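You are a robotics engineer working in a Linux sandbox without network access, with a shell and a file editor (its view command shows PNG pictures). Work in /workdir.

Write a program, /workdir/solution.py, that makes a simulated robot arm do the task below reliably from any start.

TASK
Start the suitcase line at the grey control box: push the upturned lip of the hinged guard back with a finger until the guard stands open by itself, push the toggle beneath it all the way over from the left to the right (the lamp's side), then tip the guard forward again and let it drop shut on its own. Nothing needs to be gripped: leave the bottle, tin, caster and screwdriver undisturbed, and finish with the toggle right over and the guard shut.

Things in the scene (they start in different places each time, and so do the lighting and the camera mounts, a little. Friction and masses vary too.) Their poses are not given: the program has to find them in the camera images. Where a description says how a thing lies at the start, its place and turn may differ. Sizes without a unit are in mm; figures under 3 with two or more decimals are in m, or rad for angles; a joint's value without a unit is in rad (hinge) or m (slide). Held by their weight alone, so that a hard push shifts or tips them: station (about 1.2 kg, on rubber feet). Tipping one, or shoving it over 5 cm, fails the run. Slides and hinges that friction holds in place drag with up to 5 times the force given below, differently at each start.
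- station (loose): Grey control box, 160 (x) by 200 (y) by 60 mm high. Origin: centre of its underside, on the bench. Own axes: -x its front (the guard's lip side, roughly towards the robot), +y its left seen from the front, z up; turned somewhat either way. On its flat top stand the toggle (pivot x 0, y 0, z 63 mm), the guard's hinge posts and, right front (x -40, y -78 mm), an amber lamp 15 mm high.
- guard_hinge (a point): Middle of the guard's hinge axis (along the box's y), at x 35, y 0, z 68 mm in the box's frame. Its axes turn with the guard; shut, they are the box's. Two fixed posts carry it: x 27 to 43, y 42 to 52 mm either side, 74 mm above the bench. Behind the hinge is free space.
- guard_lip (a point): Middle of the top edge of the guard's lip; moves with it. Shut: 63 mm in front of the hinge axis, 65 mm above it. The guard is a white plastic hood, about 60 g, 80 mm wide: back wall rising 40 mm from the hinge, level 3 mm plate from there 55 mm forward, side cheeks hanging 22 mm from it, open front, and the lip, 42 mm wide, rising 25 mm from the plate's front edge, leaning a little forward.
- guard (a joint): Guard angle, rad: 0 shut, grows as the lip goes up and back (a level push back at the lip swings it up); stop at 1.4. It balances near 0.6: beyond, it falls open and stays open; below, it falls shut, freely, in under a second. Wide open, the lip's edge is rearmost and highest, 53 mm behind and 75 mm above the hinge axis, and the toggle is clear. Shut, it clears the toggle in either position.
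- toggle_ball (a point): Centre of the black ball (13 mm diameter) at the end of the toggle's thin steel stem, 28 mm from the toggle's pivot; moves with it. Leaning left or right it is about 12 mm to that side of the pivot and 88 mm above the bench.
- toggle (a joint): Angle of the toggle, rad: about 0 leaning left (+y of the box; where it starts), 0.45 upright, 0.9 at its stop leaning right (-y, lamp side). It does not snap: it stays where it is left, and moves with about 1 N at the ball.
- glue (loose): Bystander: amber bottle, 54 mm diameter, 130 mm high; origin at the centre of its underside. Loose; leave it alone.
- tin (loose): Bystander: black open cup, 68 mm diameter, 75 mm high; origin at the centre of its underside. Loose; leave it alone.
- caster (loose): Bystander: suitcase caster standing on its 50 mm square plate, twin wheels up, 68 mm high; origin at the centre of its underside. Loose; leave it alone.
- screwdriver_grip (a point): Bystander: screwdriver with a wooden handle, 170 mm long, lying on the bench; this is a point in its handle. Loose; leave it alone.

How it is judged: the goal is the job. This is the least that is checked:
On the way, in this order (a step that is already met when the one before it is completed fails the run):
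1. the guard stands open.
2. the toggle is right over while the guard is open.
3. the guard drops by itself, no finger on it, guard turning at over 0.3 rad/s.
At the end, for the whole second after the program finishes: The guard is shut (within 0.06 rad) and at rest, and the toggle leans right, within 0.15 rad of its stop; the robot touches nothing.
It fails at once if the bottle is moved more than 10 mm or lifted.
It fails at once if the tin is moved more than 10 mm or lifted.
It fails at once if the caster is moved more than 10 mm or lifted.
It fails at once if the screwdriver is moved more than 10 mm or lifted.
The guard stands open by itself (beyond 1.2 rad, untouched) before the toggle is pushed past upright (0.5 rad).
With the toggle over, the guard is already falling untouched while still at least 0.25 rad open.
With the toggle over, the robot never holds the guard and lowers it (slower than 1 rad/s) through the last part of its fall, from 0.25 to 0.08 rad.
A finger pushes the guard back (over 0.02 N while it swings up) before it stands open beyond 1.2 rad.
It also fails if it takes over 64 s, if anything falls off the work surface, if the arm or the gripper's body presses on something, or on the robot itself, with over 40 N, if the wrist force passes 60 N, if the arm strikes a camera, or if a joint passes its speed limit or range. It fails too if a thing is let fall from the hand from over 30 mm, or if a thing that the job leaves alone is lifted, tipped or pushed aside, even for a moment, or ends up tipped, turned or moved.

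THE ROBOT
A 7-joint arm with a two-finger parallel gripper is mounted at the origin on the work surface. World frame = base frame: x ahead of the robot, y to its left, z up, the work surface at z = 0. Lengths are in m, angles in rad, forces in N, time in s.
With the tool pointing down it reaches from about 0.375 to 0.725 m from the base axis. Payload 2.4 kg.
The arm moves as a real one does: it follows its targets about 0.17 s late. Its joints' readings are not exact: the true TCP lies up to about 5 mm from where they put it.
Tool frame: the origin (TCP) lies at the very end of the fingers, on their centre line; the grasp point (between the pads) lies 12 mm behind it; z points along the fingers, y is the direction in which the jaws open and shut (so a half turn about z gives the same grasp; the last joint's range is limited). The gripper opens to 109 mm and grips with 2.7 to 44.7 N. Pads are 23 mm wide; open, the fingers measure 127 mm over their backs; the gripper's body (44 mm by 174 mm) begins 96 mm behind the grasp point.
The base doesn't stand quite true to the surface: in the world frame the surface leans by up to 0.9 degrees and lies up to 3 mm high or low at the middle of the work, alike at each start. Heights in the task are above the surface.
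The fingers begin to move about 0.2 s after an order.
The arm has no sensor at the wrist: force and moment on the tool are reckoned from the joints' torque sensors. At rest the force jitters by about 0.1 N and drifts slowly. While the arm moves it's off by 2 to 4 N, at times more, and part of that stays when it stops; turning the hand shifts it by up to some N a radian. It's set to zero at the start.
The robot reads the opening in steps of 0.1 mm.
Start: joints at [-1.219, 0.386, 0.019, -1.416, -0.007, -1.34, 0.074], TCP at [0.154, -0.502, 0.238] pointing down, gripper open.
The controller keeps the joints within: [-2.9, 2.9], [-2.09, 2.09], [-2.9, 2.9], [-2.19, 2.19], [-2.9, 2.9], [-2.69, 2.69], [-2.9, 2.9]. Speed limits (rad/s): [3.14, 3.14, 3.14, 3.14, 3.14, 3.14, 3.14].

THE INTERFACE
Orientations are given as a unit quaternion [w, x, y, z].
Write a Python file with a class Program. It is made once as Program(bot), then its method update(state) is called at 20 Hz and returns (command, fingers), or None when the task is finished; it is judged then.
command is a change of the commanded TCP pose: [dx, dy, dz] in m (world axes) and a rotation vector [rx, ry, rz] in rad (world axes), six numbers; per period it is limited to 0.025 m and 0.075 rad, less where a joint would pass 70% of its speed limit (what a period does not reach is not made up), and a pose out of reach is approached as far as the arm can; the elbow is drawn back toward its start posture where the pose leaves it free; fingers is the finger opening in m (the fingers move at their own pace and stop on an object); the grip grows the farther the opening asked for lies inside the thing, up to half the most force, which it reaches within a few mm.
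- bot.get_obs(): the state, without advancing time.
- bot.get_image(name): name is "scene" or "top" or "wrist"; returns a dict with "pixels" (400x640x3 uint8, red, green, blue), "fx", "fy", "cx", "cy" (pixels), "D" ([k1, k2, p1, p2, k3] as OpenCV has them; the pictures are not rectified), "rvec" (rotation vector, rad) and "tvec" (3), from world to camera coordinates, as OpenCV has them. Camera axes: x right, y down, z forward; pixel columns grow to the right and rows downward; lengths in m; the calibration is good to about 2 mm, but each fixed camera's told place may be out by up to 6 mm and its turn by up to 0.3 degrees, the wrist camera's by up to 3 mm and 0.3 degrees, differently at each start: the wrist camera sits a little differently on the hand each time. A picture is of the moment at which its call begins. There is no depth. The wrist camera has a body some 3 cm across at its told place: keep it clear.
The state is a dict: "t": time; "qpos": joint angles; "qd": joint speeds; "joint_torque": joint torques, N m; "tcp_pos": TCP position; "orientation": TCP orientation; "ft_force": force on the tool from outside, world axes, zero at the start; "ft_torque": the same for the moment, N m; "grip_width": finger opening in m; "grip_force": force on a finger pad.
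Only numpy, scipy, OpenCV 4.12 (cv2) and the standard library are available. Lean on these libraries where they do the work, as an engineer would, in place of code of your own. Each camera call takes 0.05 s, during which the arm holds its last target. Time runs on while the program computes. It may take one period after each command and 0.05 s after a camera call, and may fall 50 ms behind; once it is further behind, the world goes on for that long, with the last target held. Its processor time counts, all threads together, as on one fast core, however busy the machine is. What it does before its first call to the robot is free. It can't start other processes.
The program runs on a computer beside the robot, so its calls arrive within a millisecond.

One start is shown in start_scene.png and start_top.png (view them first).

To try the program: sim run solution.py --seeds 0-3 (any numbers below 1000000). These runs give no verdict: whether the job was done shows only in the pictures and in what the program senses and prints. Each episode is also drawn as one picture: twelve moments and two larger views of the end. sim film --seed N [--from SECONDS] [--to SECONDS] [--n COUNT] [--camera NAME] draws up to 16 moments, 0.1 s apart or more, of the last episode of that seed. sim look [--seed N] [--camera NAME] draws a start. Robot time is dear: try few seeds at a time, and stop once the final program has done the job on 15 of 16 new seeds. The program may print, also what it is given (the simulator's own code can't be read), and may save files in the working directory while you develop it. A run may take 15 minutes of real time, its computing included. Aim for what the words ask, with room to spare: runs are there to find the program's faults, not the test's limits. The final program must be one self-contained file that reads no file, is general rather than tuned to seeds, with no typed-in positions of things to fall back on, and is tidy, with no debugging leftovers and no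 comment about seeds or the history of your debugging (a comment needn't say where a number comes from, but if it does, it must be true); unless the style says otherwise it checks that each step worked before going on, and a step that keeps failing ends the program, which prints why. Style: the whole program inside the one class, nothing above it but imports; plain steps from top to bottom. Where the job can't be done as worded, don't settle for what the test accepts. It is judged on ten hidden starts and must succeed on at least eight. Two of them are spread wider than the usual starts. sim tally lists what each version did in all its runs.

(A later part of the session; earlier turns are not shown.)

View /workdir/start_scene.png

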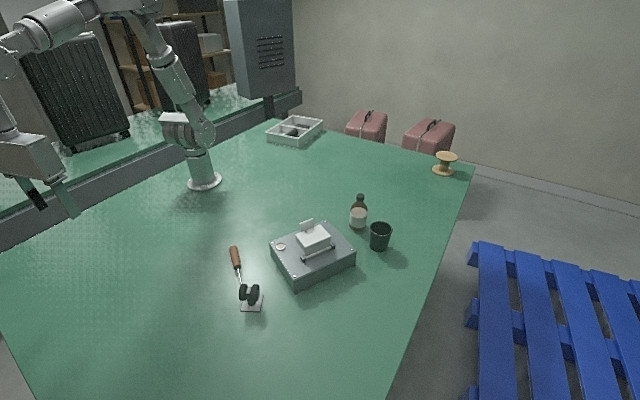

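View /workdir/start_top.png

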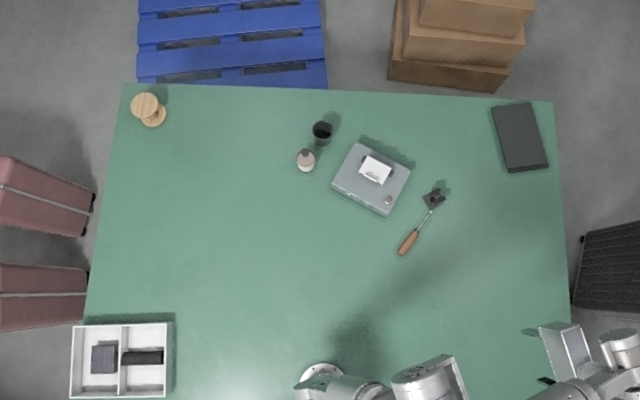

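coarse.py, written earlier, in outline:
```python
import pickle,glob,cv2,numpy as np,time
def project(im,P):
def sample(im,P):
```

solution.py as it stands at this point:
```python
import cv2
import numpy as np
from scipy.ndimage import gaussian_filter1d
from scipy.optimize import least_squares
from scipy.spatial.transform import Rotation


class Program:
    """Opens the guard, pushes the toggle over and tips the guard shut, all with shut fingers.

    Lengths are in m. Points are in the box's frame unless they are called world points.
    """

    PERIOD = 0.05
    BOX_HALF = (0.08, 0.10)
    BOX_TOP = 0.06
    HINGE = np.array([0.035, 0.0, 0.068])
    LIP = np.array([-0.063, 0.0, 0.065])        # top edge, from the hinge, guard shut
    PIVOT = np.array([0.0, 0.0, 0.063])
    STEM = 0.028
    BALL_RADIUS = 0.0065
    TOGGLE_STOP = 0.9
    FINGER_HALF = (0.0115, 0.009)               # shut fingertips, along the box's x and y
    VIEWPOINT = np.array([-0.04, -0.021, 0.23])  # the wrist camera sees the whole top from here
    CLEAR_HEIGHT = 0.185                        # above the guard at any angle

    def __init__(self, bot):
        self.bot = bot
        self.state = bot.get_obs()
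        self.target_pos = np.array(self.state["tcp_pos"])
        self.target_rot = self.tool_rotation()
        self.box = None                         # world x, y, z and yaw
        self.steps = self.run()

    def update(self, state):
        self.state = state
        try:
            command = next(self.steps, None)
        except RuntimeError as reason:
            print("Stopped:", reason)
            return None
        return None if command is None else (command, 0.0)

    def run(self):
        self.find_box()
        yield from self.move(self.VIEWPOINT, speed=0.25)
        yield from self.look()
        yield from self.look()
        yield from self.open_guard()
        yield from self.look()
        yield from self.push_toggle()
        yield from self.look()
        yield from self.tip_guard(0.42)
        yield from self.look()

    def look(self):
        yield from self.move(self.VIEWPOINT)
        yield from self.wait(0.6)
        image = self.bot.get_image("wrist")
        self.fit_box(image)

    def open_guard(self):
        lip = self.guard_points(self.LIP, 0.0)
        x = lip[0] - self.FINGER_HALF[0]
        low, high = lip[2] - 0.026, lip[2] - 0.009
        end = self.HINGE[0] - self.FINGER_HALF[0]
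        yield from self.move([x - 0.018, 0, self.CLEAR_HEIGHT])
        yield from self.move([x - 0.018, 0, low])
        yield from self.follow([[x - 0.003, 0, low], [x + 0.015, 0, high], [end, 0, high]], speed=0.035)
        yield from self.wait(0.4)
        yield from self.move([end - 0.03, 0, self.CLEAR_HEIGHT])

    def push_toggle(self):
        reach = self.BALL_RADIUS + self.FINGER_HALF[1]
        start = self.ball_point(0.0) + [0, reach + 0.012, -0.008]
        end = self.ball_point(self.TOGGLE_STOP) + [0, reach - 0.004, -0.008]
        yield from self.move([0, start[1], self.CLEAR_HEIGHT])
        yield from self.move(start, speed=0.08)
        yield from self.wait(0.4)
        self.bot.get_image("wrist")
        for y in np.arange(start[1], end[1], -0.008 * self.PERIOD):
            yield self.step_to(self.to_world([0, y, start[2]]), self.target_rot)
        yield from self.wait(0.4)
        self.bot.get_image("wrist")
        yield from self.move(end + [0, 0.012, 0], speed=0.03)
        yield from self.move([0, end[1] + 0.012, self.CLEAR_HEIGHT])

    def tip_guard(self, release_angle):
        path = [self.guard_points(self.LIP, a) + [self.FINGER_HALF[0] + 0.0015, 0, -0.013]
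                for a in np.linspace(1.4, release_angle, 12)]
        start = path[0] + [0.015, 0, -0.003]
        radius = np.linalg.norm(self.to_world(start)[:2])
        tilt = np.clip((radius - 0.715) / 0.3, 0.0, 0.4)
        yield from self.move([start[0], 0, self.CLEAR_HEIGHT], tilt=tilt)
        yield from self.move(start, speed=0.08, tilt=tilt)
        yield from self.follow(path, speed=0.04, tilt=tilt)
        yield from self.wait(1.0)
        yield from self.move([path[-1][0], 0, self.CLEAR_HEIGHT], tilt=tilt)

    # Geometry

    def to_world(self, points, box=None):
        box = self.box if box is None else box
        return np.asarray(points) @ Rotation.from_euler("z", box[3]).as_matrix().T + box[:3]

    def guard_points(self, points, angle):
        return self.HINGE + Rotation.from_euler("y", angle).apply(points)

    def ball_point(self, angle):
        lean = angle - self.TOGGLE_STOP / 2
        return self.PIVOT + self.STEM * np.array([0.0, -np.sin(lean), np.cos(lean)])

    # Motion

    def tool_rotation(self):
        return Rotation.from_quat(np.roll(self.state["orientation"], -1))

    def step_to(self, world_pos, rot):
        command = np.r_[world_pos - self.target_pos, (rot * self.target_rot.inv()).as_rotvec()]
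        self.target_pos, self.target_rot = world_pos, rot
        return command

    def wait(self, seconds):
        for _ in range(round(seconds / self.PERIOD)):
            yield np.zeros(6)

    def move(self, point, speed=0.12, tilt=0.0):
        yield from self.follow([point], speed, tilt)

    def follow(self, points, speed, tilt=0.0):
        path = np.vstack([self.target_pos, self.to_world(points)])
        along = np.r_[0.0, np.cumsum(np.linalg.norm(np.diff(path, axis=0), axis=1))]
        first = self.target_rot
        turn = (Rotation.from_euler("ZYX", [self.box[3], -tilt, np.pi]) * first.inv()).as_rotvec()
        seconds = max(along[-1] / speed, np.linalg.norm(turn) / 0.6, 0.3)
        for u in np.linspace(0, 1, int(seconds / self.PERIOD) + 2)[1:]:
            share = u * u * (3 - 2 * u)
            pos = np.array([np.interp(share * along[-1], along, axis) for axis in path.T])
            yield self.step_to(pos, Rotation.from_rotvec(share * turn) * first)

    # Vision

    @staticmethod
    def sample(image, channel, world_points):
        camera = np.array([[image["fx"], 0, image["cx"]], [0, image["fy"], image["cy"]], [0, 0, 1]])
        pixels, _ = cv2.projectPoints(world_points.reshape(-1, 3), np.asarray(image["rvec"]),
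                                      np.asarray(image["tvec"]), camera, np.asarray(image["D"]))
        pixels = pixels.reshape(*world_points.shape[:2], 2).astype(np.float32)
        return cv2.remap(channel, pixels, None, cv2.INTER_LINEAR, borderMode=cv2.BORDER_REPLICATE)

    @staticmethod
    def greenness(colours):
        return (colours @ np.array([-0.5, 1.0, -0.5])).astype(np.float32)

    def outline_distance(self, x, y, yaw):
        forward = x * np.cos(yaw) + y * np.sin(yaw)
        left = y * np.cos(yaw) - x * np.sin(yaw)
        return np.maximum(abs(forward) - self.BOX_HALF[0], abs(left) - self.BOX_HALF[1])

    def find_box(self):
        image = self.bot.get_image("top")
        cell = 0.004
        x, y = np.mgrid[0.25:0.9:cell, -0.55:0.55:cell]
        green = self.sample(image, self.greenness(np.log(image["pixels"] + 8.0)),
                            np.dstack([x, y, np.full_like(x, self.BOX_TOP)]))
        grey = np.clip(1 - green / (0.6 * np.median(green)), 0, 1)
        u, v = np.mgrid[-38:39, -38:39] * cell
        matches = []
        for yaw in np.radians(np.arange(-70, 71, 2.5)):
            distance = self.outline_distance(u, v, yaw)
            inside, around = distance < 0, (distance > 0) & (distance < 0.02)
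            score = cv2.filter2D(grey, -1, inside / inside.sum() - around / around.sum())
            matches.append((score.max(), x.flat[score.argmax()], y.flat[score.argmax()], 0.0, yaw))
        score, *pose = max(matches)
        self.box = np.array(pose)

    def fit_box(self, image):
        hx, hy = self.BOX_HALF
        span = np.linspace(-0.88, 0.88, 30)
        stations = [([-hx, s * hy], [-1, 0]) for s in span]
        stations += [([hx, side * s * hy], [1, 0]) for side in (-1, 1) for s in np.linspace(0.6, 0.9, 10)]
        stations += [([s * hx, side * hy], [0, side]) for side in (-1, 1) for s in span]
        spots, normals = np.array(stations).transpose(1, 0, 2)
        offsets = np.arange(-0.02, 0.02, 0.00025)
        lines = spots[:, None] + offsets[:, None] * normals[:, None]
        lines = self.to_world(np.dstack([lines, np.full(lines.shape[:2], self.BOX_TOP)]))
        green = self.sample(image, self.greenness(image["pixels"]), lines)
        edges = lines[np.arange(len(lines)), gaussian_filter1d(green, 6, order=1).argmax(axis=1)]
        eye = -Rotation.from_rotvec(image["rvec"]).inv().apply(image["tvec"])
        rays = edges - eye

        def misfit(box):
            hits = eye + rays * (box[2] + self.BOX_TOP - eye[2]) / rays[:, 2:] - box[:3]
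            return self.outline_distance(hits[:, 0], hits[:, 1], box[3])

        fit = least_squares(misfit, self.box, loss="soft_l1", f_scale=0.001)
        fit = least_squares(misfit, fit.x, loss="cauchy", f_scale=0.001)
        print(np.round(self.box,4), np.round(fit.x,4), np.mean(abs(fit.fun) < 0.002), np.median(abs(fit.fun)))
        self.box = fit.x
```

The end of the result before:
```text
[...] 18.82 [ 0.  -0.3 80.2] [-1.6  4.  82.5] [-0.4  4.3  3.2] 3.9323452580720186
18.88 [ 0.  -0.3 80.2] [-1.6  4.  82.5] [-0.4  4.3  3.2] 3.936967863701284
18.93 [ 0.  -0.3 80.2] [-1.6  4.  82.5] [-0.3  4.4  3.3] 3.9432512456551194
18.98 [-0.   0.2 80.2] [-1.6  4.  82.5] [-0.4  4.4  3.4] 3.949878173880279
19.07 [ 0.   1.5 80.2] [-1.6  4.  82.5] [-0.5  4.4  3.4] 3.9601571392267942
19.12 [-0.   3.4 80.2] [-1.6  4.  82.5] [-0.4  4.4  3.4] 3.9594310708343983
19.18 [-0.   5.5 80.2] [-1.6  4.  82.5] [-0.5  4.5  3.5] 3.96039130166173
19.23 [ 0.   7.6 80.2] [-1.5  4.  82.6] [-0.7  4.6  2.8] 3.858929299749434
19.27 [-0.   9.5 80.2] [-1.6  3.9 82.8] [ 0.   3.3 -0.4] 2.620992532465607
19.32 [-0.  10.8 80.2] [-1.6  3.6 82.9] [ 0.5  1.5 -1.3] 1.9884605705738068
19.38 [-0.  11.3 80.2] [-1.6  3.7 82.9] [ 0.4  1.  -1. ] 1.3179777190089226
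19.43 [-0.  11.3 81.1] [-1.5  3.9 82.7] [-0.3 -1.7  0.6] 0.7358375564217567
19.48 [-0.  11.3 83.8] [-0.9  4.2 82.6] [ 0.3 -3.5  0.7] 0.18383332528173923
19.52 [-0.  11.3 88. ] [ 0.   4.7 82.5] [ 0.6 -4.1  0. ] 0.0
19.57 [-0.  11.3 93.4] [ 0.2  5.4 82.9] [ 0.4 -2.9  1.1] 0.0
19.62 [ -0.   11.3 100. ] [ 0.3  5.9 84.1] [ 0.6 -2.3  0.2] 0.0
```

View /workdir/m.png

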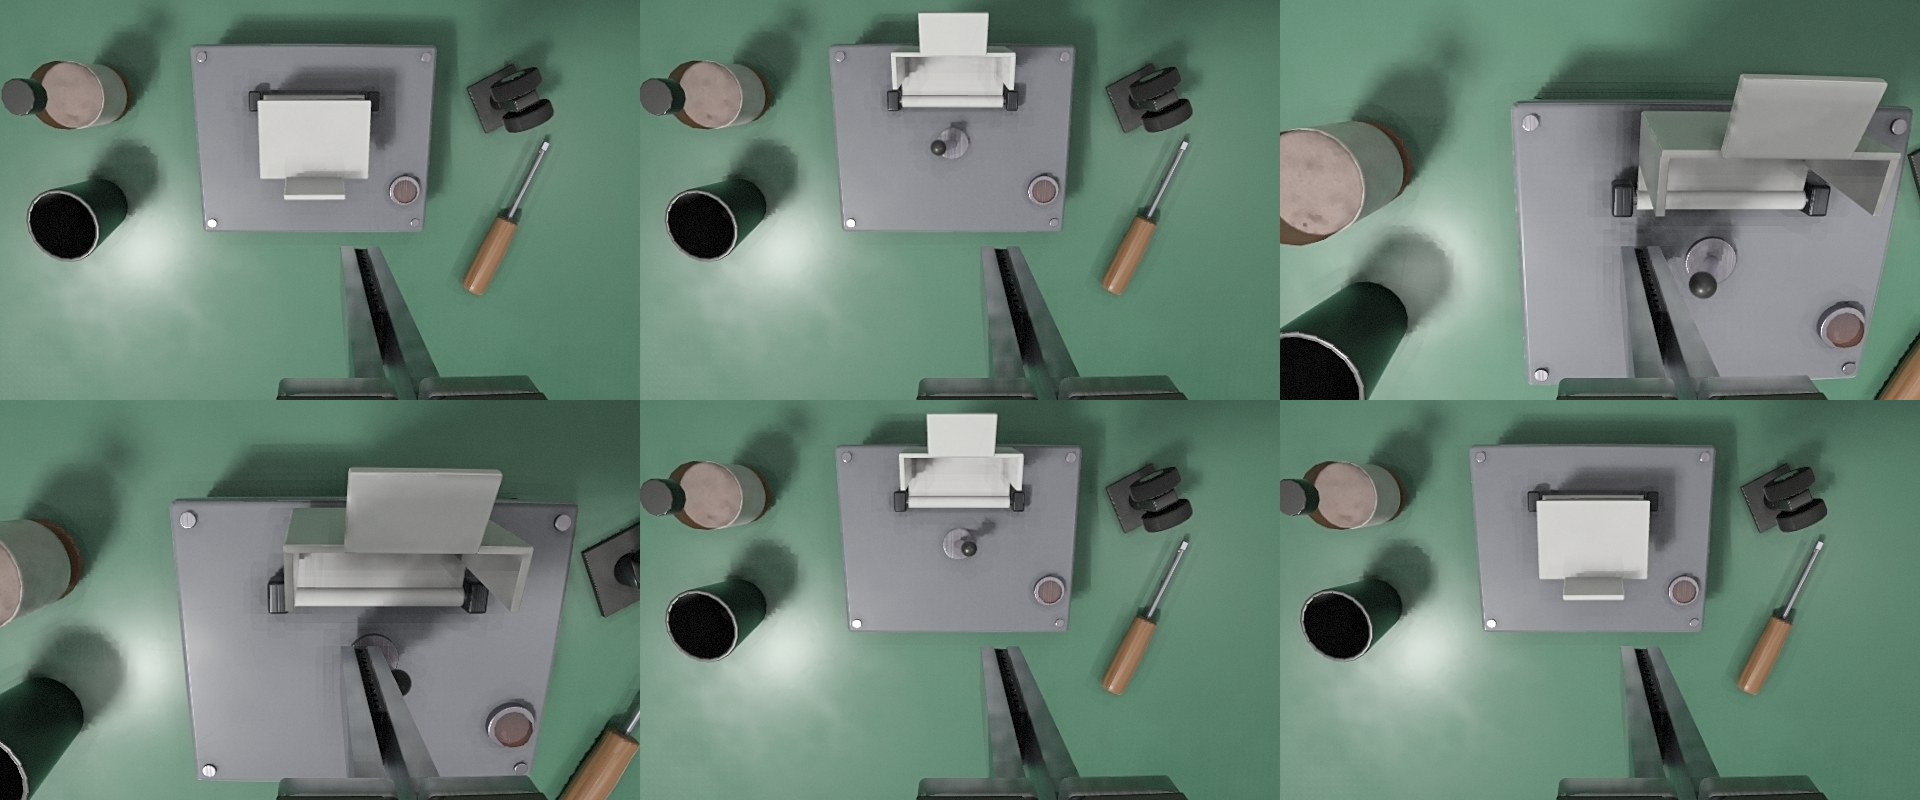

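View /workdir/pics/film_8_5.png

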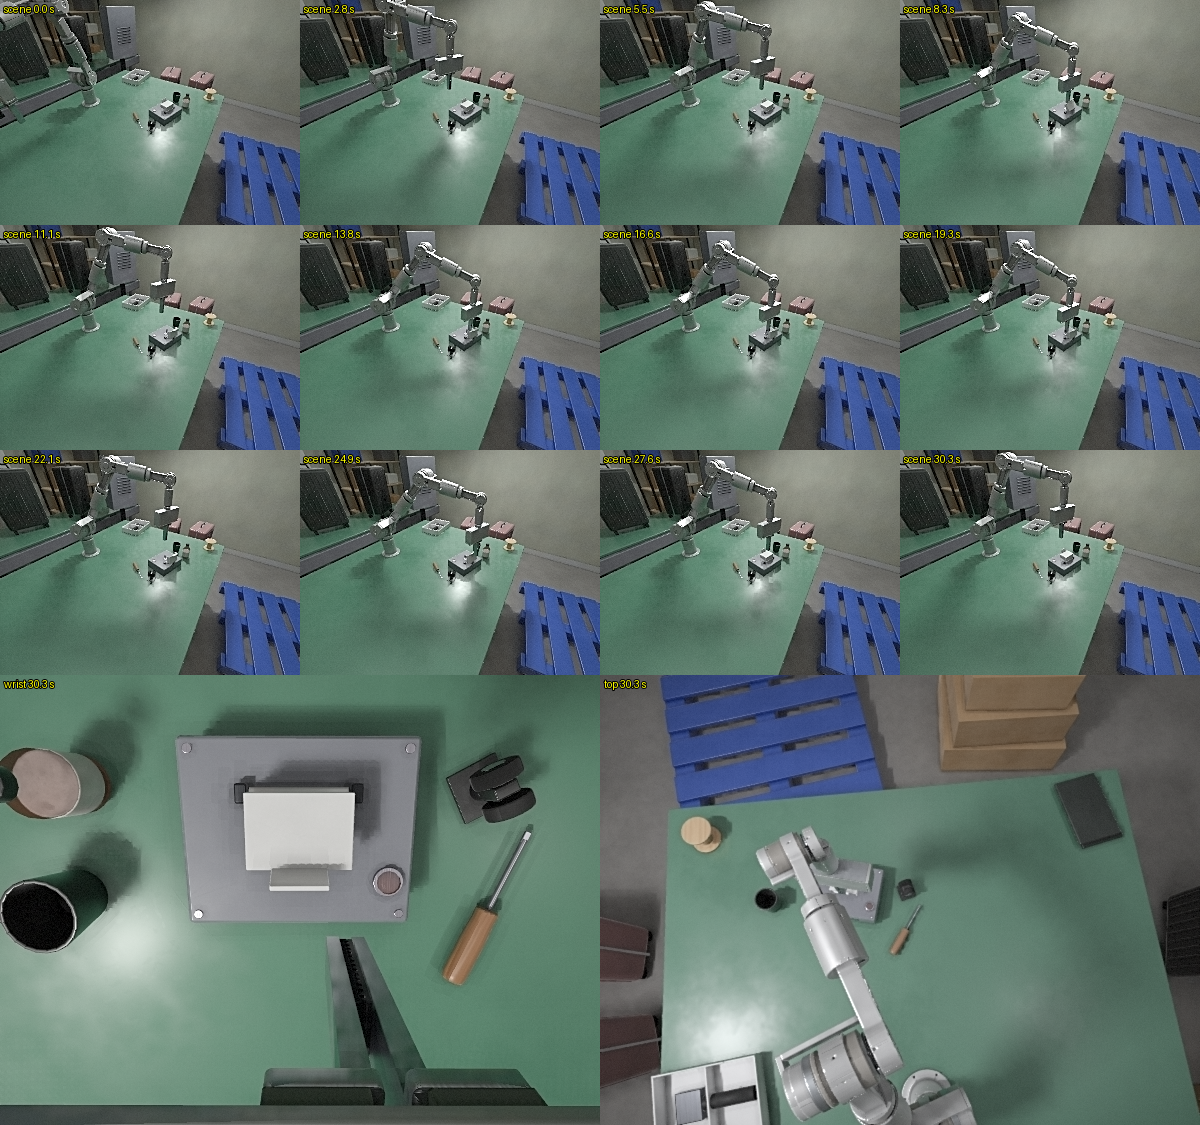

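```bash
cd /workdir; cat > z.py <<'E'
import pickle,sys,cv2,numpy as np
from solution import Program as P
from coarse import project
p=P.__new__(P)
ims,log=pickle.load(open(f'd/run_{sys.argv[1]}.pkl','rb'))
out=[]
for i,j in ((3,4),(4,4),(5,7),(6,7)):
    im=ims[i][1];p.box=ims[j][3]
    c=project(im,p.to_world([0,0,.075])).round().astype(int)-50
    I=cv2.resize(im['pixels'][c[1]:c[1]+100,c[0]:c[0]+100,::-1],None,fx=7,fy=7,interpolation=cv2.INTER_CUBIC)
    for q in [p.ball_point(a) for a in (0,.45,.75,.9)]+[p.PIVOT]:
        cv2.circle(I,tuple(((project(im,p.to_world(q))-c+.5)*7).astype(int)),3,(0,0,255),-1)
    out.append(I)
cv2.imwrite('m.png',np.vstack([np.hstack(out[:2]),np.hstack(out[2:])]))
E
python3 z.py 0.0792
```

View /workdir/m.png

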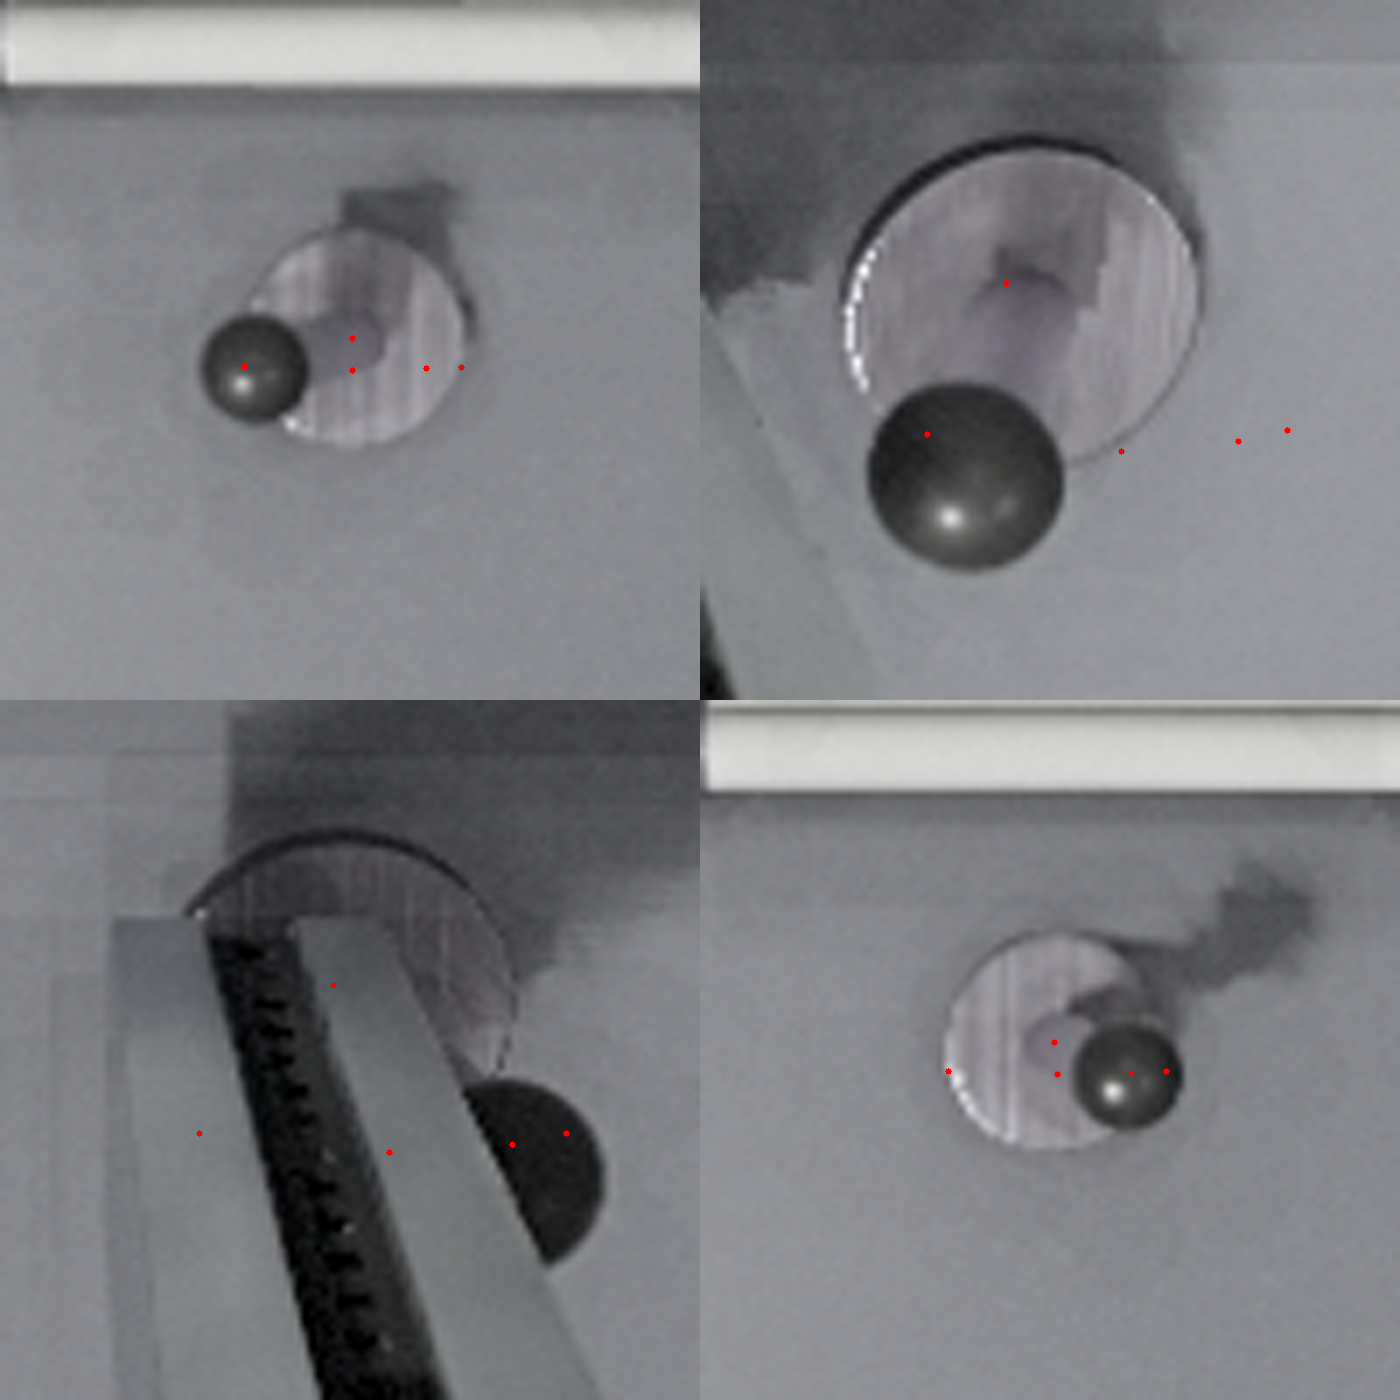

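```bash
cd /workdir; python3 - <<'E'
s=open('solution.py').read()
a=s.index('    def push_toggle');b=s.index('    def tip_guard')
s=s[:a]+'''    def push_toggle(self):
        def finger_pose(ball_y):
            roll = np.interp(ball_y, [-0.012, 0.008], [0.3, 0.0])
            overlap = np.interp(abs(ball_y), [0.0, 0.012], [0.005, 0.007])
            height = self.PIVOT[2] + np.sqrt(self.STEM ** 2 - min(abs(ball_y), 0.013) ** 2)
            offset = [0, self.BALL_RADIUS + self.FINGER_HALF[1], -overlap]
            return [0, ball_y, height] + Rotation.from_euler("x", roll).apply(offset), roll

        point, roll = finger_pose(0.022)
        yield from self.move([0, point[1], self.CLEAR_HEIGHT])
        yield from self.move(point, speed=0.08)
        yield from self.wait(0.4)
        self.bot.get_image("wrist")
        for y in np.arange(0.022, -0.020, -0.008 * self.PERIOD):
            point, roll = finger_pose(y)
            yield self.step_to(self.to_world(point), self.hand_rotation(0.0, roll))
        yield from self.wait(0.4)
        self.bot.get_image("wrist")
        yield from self.move(point + [0, 0.02, 0], speed=0.03, roll=roll)
        yield from self.move([0, point[1] + 0.02, self.CLEAR_HEIGHT])

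    def hand_rotation(self, tilt, roll):
        return Rotation.from_euler("ZYX", [self.box[3], -tilt, np.pi + roll])

    def toggle_angle(self, image):
        angles = np.arange(-0.15, self.TOGGLE_STOP + 0.15, 0.01)
        shifts = np.arange(-4, 5)[:, None] * [0.0005, 0, 0]
        centres = np.concatenate([self.ball_point(a) + shifts for a in angles])[:, None]
        around = np.linspace(0, 2 * np.pi, 20, endpoint=False)
        ring = self.BALL_RADIUS * np.c_[np.cos(around), np.sin(around), 0 * around]
        light = np.log(image["pixels"].mean(axis=2, dtype=np.float32) + 8)
        inner, outer = (self.sample(image, light, self.to_world(centres + k * ring)) for k in (0.8, 1.15))
        contrast = (outer - inner).mean(axis=1)
        print(angles[contrast.argmax() // len(shifts)], contrast.max())

'''+s[b:]
s=s.replace("        self.fit_box(image)\n","        self.fit_box(image)\n        self.toggle_angle(image)\n")
s=s.replace("speed=0.12, tilt=0.0):","speed=0.12, tilt=0.0, roll=0.0):").replace("[point], speed, tilt)","[point], speed, tilt, roll)").replace("speed, tilt=0.0):","speed, tilt=0.0, roll=0.0):")
s=s.replace('(Rotation.from_euler("ZYX", [self.box[3], -tilt, np.pi]) * first','(self.hand_rotation(tilt, roll) * first')
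open('solution.py','w').write(s)
E
cat solution.py wrap.txt > dev.py; sim run dev.py --seeds 5-7
cat > an2.py <<'E'
import pickle,sys,cv2,glob,os,numpy as np
from scipy.spatial.transform import Rotation as R
out=[]
for f in sorted(glob.glob('d/run_*'),key=os.path.getmtime)[-int(sys.argv[1]):]:
    ims,log=pickle.load(open(f,'rb'))
    I=np.full((240,1500,3),255,np.uint8)
    T=np.array([l[0]['t'] for l in log])*40
    G=np.array([l[0]['grip_force'] for l in log])
    Q=np.array([R.from_euler('z',-b[3]).apply(st['tcp_pos']-b[:3])*1e3 for st,p,b in log])
    E=np.array([np.linalg.norm(st['tcp_pos']-p)*1e3 for st,p,b in log])
    for k in range(6): cv2.line(I,(0,230-40*k),(1500,230-40*k),(210,)*3)
    for k in range(40): cv2.line(I,(40*k,0),(40*k,240),(210 if k%5 else 150,)*3)
    for y,c in((G*40,(0,0,255)),(Q[:,1]*4,(255,0,0))): cv2.polylines(I,[np.c_[T,230-y].astype(np.int32)],False,c,1,cv2.LINE_AA)
    cv2.putText(I,f,(5,15),0,.5,(0,0,0));out.append(I)
cv2.imwrite('m.png',np.vstack(out))
E
python3 an2.py 3
```

View /workdir/m.png

```text
seed 5: ran (30.77 s, 0.07 s of it while the program computed)
  peaks (forces smoothed over 0.04 s; joint_speed as a share of its limit): {'wrist_N': 9.64, 'joint_speed': 0.25}
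  printed:
    [ 0.602   0.182   0.     -0.2618] [ 0.6111  0.1842 -0.0037 -0.2721] 1.0 0.00012192623319991214
    0.6500000000000007 0.001382947
    [ 0.6111  0.1842 -0.0037 -0.2721] [ 0.611   0.1843 -0.0037 -0.2707] 1.0 8.434255799777413e-05
    0.3000000000000004 0.0021600246
    [ 0.611   0.1843 -0.0037 -0.2707] [ 0.6111  0.1844 -0.0037 -0.2714] 1.0 0.00012064569567482586
    0.05000000000000018 0.81716347
    [ 0.6111  0.1844 -0.0037 -0.2714] [ 0.6094  0.1811 -0.0034 -0.2714] 1.0 7.311201332731165e-05
    0.940000000000001 0.7316979
    [ 0.6094  0.1811 -0.0034 -0.2714] [ 0.6094  0.1811 -0.0036 -0.2712] 1.0 4.427608793377419e-05
    0.6800000000000007 0.0015547276
    key 0.0792
seed 6: ran (30.0 s, 0.1 s of it while the program computed)
  peaks (forces smoothed over 0.04 s; joint_speed as a share of its limit): {'wrist_N': 9.57, 'joint_speed': 0.2}
  printed:
    [ 0.598  -0.054   0.     -0.3927] [ 6.062e-01 -5.120e-02 -2.000e-04 -3.962e-01] 1.0 0.00011855344215380703
    1.0300000000000011 -0.0036485195
    [ 6.062e-01 -5.120e-02 -2.000e-04 -3.962e-01] [ 6.062e-01 -5.110e-02 -3.000e-04 -3.962e-01] 1.0 8.908286801682236e-05
    -0.15 -0.0037401915
    [ 6.062e-01 -5.110e-02 -3.000e-04 -3.962e-01] [ 6.063e-01 -5.110e-02 -1.000e-04 -3.957e-01] 1.0 6.761039337811747e-05
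    0.020000000000000157 0.81023407
    [ 6.063e-01 -5.110e-02 -1.000e-04 -3.957e-01] [ 6.059e-01 -5.160e-02 -3.000e-04 -3.954e-01] 1.0 0.0001150837926357437
    0.9200000000000009 0.8235027
    [ 6.059e-01 -5.160e-02 -3.000e-04 -3.954e-01] [ 6.059e-01 -5.160e-02 -2.000e-04 -3.959e-01] 1.0 3.3783346392056435e-05
    1.0100000000000011 -0.0013373613
    key 0.0042
seed 7: ran (30.28 s, 0.08 s of it while the program computed)
  peaks (forces smoothed over 0.04 s; joint_speed as a share of its limit): {'wrist_N': 7.13, 'joint_speed': 0.26}
  printed:
    [ 0.438   0.13    0.     -0.1745] [ 4.418e-01  1.350e-01  3.000e-04 -1.821e-01] 1.0 9.142239374722999e-05
    1.0400000000000011 0.0021122694
    [ 4.418e-01  1.350e-01  3.000e-04 -1.821e-01] [ 4.418e-01  1.351e-01  2.000e-04 -1.826e-01] 1.0 0.00013615027054936224
    1.0400000000000011 0.0028431893
    [ 4.418e-01  1.351e-01  2.000e-04 -1.826e-01] [ 4.418e-01  1.351e-01  2.000e-04 -1.815e-01] 1.0 0.00014557506614704813
    0.030000000000000165 0.7480901
    [ 4.418e-01  1.351e-01  2.000e-04 -1.815e-01] [ 4.407e-01  1.310e-01  2.000e-04 -1.816e-01] 1.0 0.00012592016889671764
    0.9300000000000009 0.70180786
    [ 4.407e-01  1.310e-01  2.000e-04 -1.816e-01] [ 4.408e-01  1.309e-01  2.000e-04 -1.818e-01] 1.0 0.0001186254337529613
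    -0.00999999999999987 0.002140665
    key -0.0137
seed 5 drawn, picture: /workdir/pics/film_11_5.png
seed 6 drawn, picture: /workdir/pics/film_11_6.png
seed 7 drawn, picture: /workdir/pics/film_11_7.png
3 run
```

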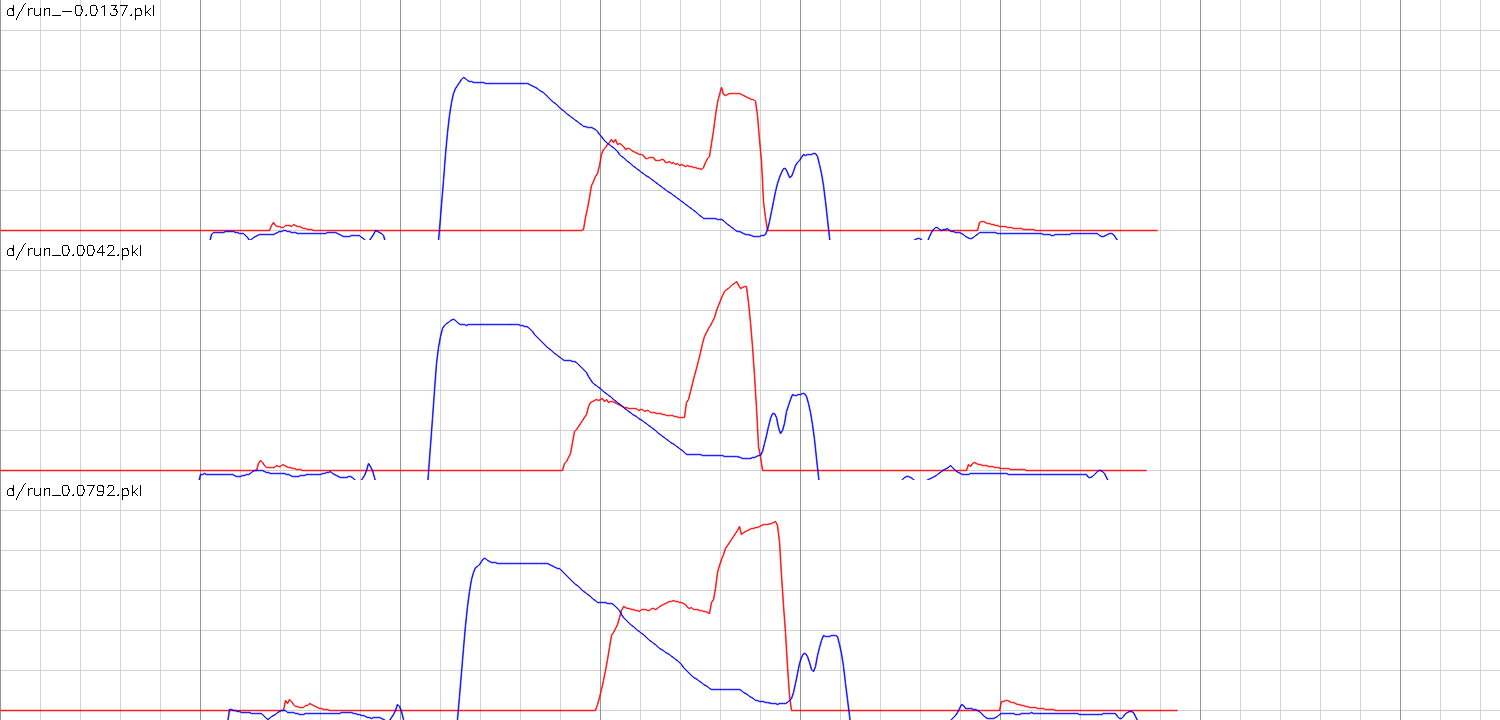

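```bash
cd /workdir; cat > k.py <<'E'
import pickle,glob,numpy as np,cv2,time
from scipy.optimize import least_squares
from scipy.spatial.transform import Rotation as R
from solution import Program as P
np.set_printoptions(precision=4,suppress=True,linewidth=200)
runs=[pickle.load(open(f,'rb')) for f in sorted(glob.glob('d/run_*'))]
S=[l[0] for r in runs for l in r[1]]
Q=np.array([s['qpos'] for s in S]);p=np.array([s['tcp_pos'] for s in S]);z=R.from_quat(np.roll([s['orientation'] for s in S],-1,1)).apply([0,0,1])
print(Q.min(0),Q.max(0))
f=least_squares(lambda k:np.linalg.norm(p-z*k[0]-[0,0,k[1]],axis=1)-np.sqrt(k[2]**2+k[3]**2+2*k[2]*k[3]*np.cos(Q[:,3])),[.3,.3,.4,.35]);k=f.x;print(k,abs(f.fun).max())
for h in(.08,.107,.14,.185,.23):
    print(h,[np.sqrt(max(0,k[2]**2+k[3]**2+2*k[2]*k[3]*np.cos(q)-(h+k[0]-k[1])**2)).round(3) for q in(2.19,.6,0)])
s=P.__new__(P)
def guard(image):
    angles=np.arange(-.1,1.55,.02)
    light=np.log(image["pixels"].mean(axis=2,dtype=np.float32)+8)
    u=np.linspace(.15,.85,8)[:,None]
    root=np.array([-.055,0,.04]);back=np.array([0,0,.04]);y=np.array([0,1.,0]);up=(s.LIP-root)/np.linalg.norm(s.LIP-root)
    E=[(s.LIP-.021*y,s.LIP+.021*y,up)]
    for d in(y,-y): E+=[(root+.021*d,s.LIP+.021*d,d),(back+.04*d,root+.04*d,d)]
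    E=E[1:]
    pts=np.array([[a+u*(b-a)+k*n for a,b,n in E] for k in(-.002,.002)])
    v=s.sample(image,light,s.to_world([s.guard_points(pts.reshape(-1,3),a) for a in angles])).reshape(len(angles),*pts.shape[:3])
    c=abs(v[:,0]-v[:,1]).mean(2)
    sc=np.sqrt(c).mean(1)
    return angles[sc.argmax()].round(2),sc.max(),sc[5::5].round(2)
for ims,log in runs:
    for i in(2,3,6,7):
        s.box=ims[min(i+1,7)][3];print(guard(ims[i][1]))
    s.box=ims[4][3];im=ims[4][1]
    light=np.log(im["pixels"].mean(axis=2,dtype=np.float32)+8)
    a=np.linspace(0,6.28,24);ring=.0068*np.c_[np.cos(a),np.sin(a),0*a]
    C=np.array([[0,y,z] for y in np.arange(-.006,.006,.0003) for z in np.arange(-.015,.015,.0005)])
    i_,o_=(s.sample(im,light,s.to_world(s.ball_point(.03)+C[:,None]+k*ring)) for k in(.85,1.15))
    print('ball offset',C[(o_-i_).mean(1).argmax()])
    for st,p,b in log:
        if st['grip_force']>.5 and round(st['t']*20)%6==0: print(round(st['grip_force'],2),R.from_euler('z',-b[3]).apply(st['ft_force']).round(1),end=';')
    print()
E
python3 k.py; sim film --seed 5 --from 24.8 --to 27.8 --n 16 --camera wrist
```

```text
[-1.2213 -0.0675 -0.0596 -1.9867 -0.1921 -1.5344  0.0624] [ 0.4555  0.8695  0.4927 -0.7527  0.3858 -0.7563  0.7872]
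[0.3067 0.2135 0.3934 0.4316] 0.017654515884212185
0.08 [np.float64(0.338), np.float64(0.769), np.float64(0.807)]
0.107 [np.float64(0.322), np.float64(0.762), np.float64(0.8)]
0.14 [np.float64(0.299), np.float64(0.753), np.float64(0.791)]
0.185 [np.float64(0.258), np.float64(0.737), np.float64(0.777)]
0.23 [np.float64(0.199), np.float64(0.719), np.float64(0.759)]
(np.float64(0.02), np.float32(0.8670355), array([0.86, 0.81, 0.56, 0.49, 0.42, 0.39, 0.36, 0.33, 0.23, 0.11, 0.12, 0.08, 0.09, 0.08, 0.09, 0.09], dtype=float32))
(np.float64(1.46), np.float32(0.58686584), array([0.12, 0.18, 0.19, 0.25, 0.29, 0.35, 0.41, 0.43, 0.33, 0.34, 0.4 , 0.44, 0.45, 0.49, 0.43, 0.52], dtype=float32))
(np.float64(1.46), np.float32(0.58302903), array([0.11, 0.23, 0.28, 0.32, 0.28, 0.33, 0.41, 0.43, 0.36, 0.34, 0.39, 0.43, 0.42, 0.48, 0.44, 0.53], dtype=float32))
(np.float64(0.02), np.float32(0.8720649), array([0.87, 0.82, 0.58, 0.49, 0.41, 0.38, 0.37, 0.32, 0.25, 0.13, 0.12, 0.09, 0.07, 0.08, 0.09, 0.08], dtype=float32))
ball offset [ 0.     -0.      0.0035]
0.54 [-3.   1.9 -2.1];1.62 [-2.1  3.8 -0.7];2.26 [-3.   5.8  2.8];2.09 [-3.2  5.   3.3];1.94 [-2.8  5.7  3.2];1.79 [-2.6  5.7  2.8];1.75 [-3.   4.4  3.2];1.66 [-1.9  4.   2.9];1.61 [-2.6  3.7  2.8];1.56 [-3.   3.3  3.4];1.78 [-2.1  4.   4. ];3.38 [-2.9  7.9  2.9];3.41 [-1.9  7.4  2.5];3.36 [-3.1  6.   2.7];3.21 [-2.5  6.8  2.3];
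(np.float64(0.2), np.float32(0.61578894), array([0.5 , 0.57, 0.62, 0.51, 0.44, 0.36, 0.33, 0.31, 0.25, 0.19, 0.21, 0.21, 0.17, 0.16, 0.14, 0.12], dtype=float32))
(np.float64(1.46), np.float32(0.68107986), array([0.11, 0.17, 0.16, 0.24, 0.25, 0.29, 0.28, 0.28, 0.34, 0.31, 0.35, 0.33, 0.46, 0.58, 0.61, 0.62], dtype=float32))
(np.float64(1.46), np.float32(0.6589503), array([0.11, 0.17, 0.11, 0.22, 0.31, 0.27, 0.27, 0.28, 0.28, 0.31, 0.35, 0.34, 0.48, 0.6 , 0.63, 0.58], dtype=float32))
(np.float64(0.2), np.float32(0.6018433), array([0.51, 0.57, 0.6 , 0.52, 0.46, 0.35, 0.32, 0.31, 0.25, 0.17, 0.22, 0.21, 0.17, 0.15, 0.14, 0.13], dtype=float32))
ball offset [ 0.     -0.      0.0045]
1.01 [-4.   0.6 -1. ];1.6 [-2.8  1.1  0.9];1.77 [-2.5  1.1  1.3];1.71 [-2.6  1.2  2.4];1.57 [-3.6  1.4  2. ];1.54 [-3.1  1.8  2.1];1.49 [-3.9  0.7  3. ];1.42 [-3.7  1.7  2.4];1.35 [-4.5 -0.6  3.6];1.31 [-4.1  1.4  3.8];2.55 [-4.9  3.4  5.3];3.53 [-4.4  5.5  4.1];4.24 [-4.   7.   3.2];4.63 [-3.9  8.   3.5];4.59 [-3.6  7.7  4.5];1.55 [-3.   0.6  3.2];
(np.float64(0.12), np.float32(0.59355956), array([0.49, 0.59, 0.58, 0.52, 0.48, 0.42, 0.39, 0.34, 0.3 , 0.29, 0.27, 0.12, 0.09, 0.12, 0.11, 0.12], dtype=float32))
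(np.float64(1.46), np.float32(0.72474635), array([0.1 , 0.19, 0.19, 0.22, 0.29, 0.27, 0.29, 0.26, 0.26, 0.27, 0.34, 0.36, 0.5 , 0.63, 0.7 , 0.63], dtype=float32))
(np.float64(1.46), np.float32(0.7391616), array([0.09, 0.14, 0.2 , 0.23, 0.27, 0.22, 0.3 , 0.32, 0.25, 0.24, 0.34, 0.36, 0.49, 0.62, 0.71, 0.62], dtype=float32))
(np.float64(0.08), np.float32(0.6031612), array([0.5 , 0.59, 0.58, 0.52, 0.47, 0.41, 0.39, 0.35, 0.29, 0.26, 0.25, 0.11, 0.08, 0.11, 0.12, 0.13], dtype=float32))
ball offset [ 0.     -0.0003  0.0055]
0.51 [-1.4 -2.1  0.7];1.87 [-1.2  1.2 -1.9];1.93 [-0.4  1.3 -2.6];2.59 [-0.9  2.8 -0.7];2.56 [-2.3  2.6  0.8];2.49 [-2.1  2.8  1. ];2.48 [-2.4  1.8  0.6];2.49 [-1.   0.9 -0.3];2.5 [-0.9  1.8  0.5];2.58 [-0.1  0.9  2.5];2.61 [-1.1  0.7  2.9];2.72 [-2.3 -1.   4.8];2.75 [-3.8 -0.4  5.3];2.67 [-2.2  0.3  3.6];2.65 [-1.2 -0.2  5.3];2.52 [-0.2  0.2  3.9];2.5 [-1.  -0.2  4.4];2.43 [-0.5 -0.1  2.9];2.41 [ 0.4 -0.7  3.8];3.6 [0.8 1.9 4.8];3.76 [0.9 1.8 4.8];4.26 [1. 2. 5.];4.34 [1.  2.8 4.8];4.44 [1.3 3.9 5.1];4.47 [0.8 3.5 4.8];4.55 [1.3 3.1 4.7];4.57 [1.3 3.4 5.4];4.65 [-0.6  4.   5.7];4.2 [1.4 2.5 5.4];3.36 [1.9 1.  3.1];
picture: /workdir/pics/part_0_5.png
```

View /workdir/pics/part_0_5.png

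```bash
cd /workdir; cat > z.py <<'E'
import pickle,sys,cv2,glob,numpy as np
from solution import Program as P
from coarse import project
p=P.__new__(P)
rows=[]
for f in sorted(glob.glob('d/run_*')):
  ims,log=pickle.load(open(f,'rb'));out=[]
  for i,j in ((2,3),(6,7)):
    im=ims[i][1];p.box=ims[j][3]
    c=np.array([180,0])
    I=cv2.resize(im['pixels'][c[1]:c[1]+245,c[0]:c[0]+220,::-1],None,fx=3,fy=3,interpolation=cv2.INTER_CUBIC)
    G=[[x,y*s,z] for s in(1,-1) for x,y,z in((0,.04,.04),(-.055,.04,.04),(-.055,.021,.04),(-.063,.021,.065))]
    for q in list(p.guard_points(G,0 if i==2 else 1.4))+[[.08,.1,.06],[-.08,.1,.06],[0,.1,.06]]:
        cv2.circle(I,tuple(((project(im,p.to_world(q))-c+.5)*3).astype(int)),2,(0,0,255),-1)
    out.append(I)
  rows.append(np.vstack(out))
cv2.imwrite('m.png',np.hstack(rows))
E
python3 z.py
```

View /workdir/m.png

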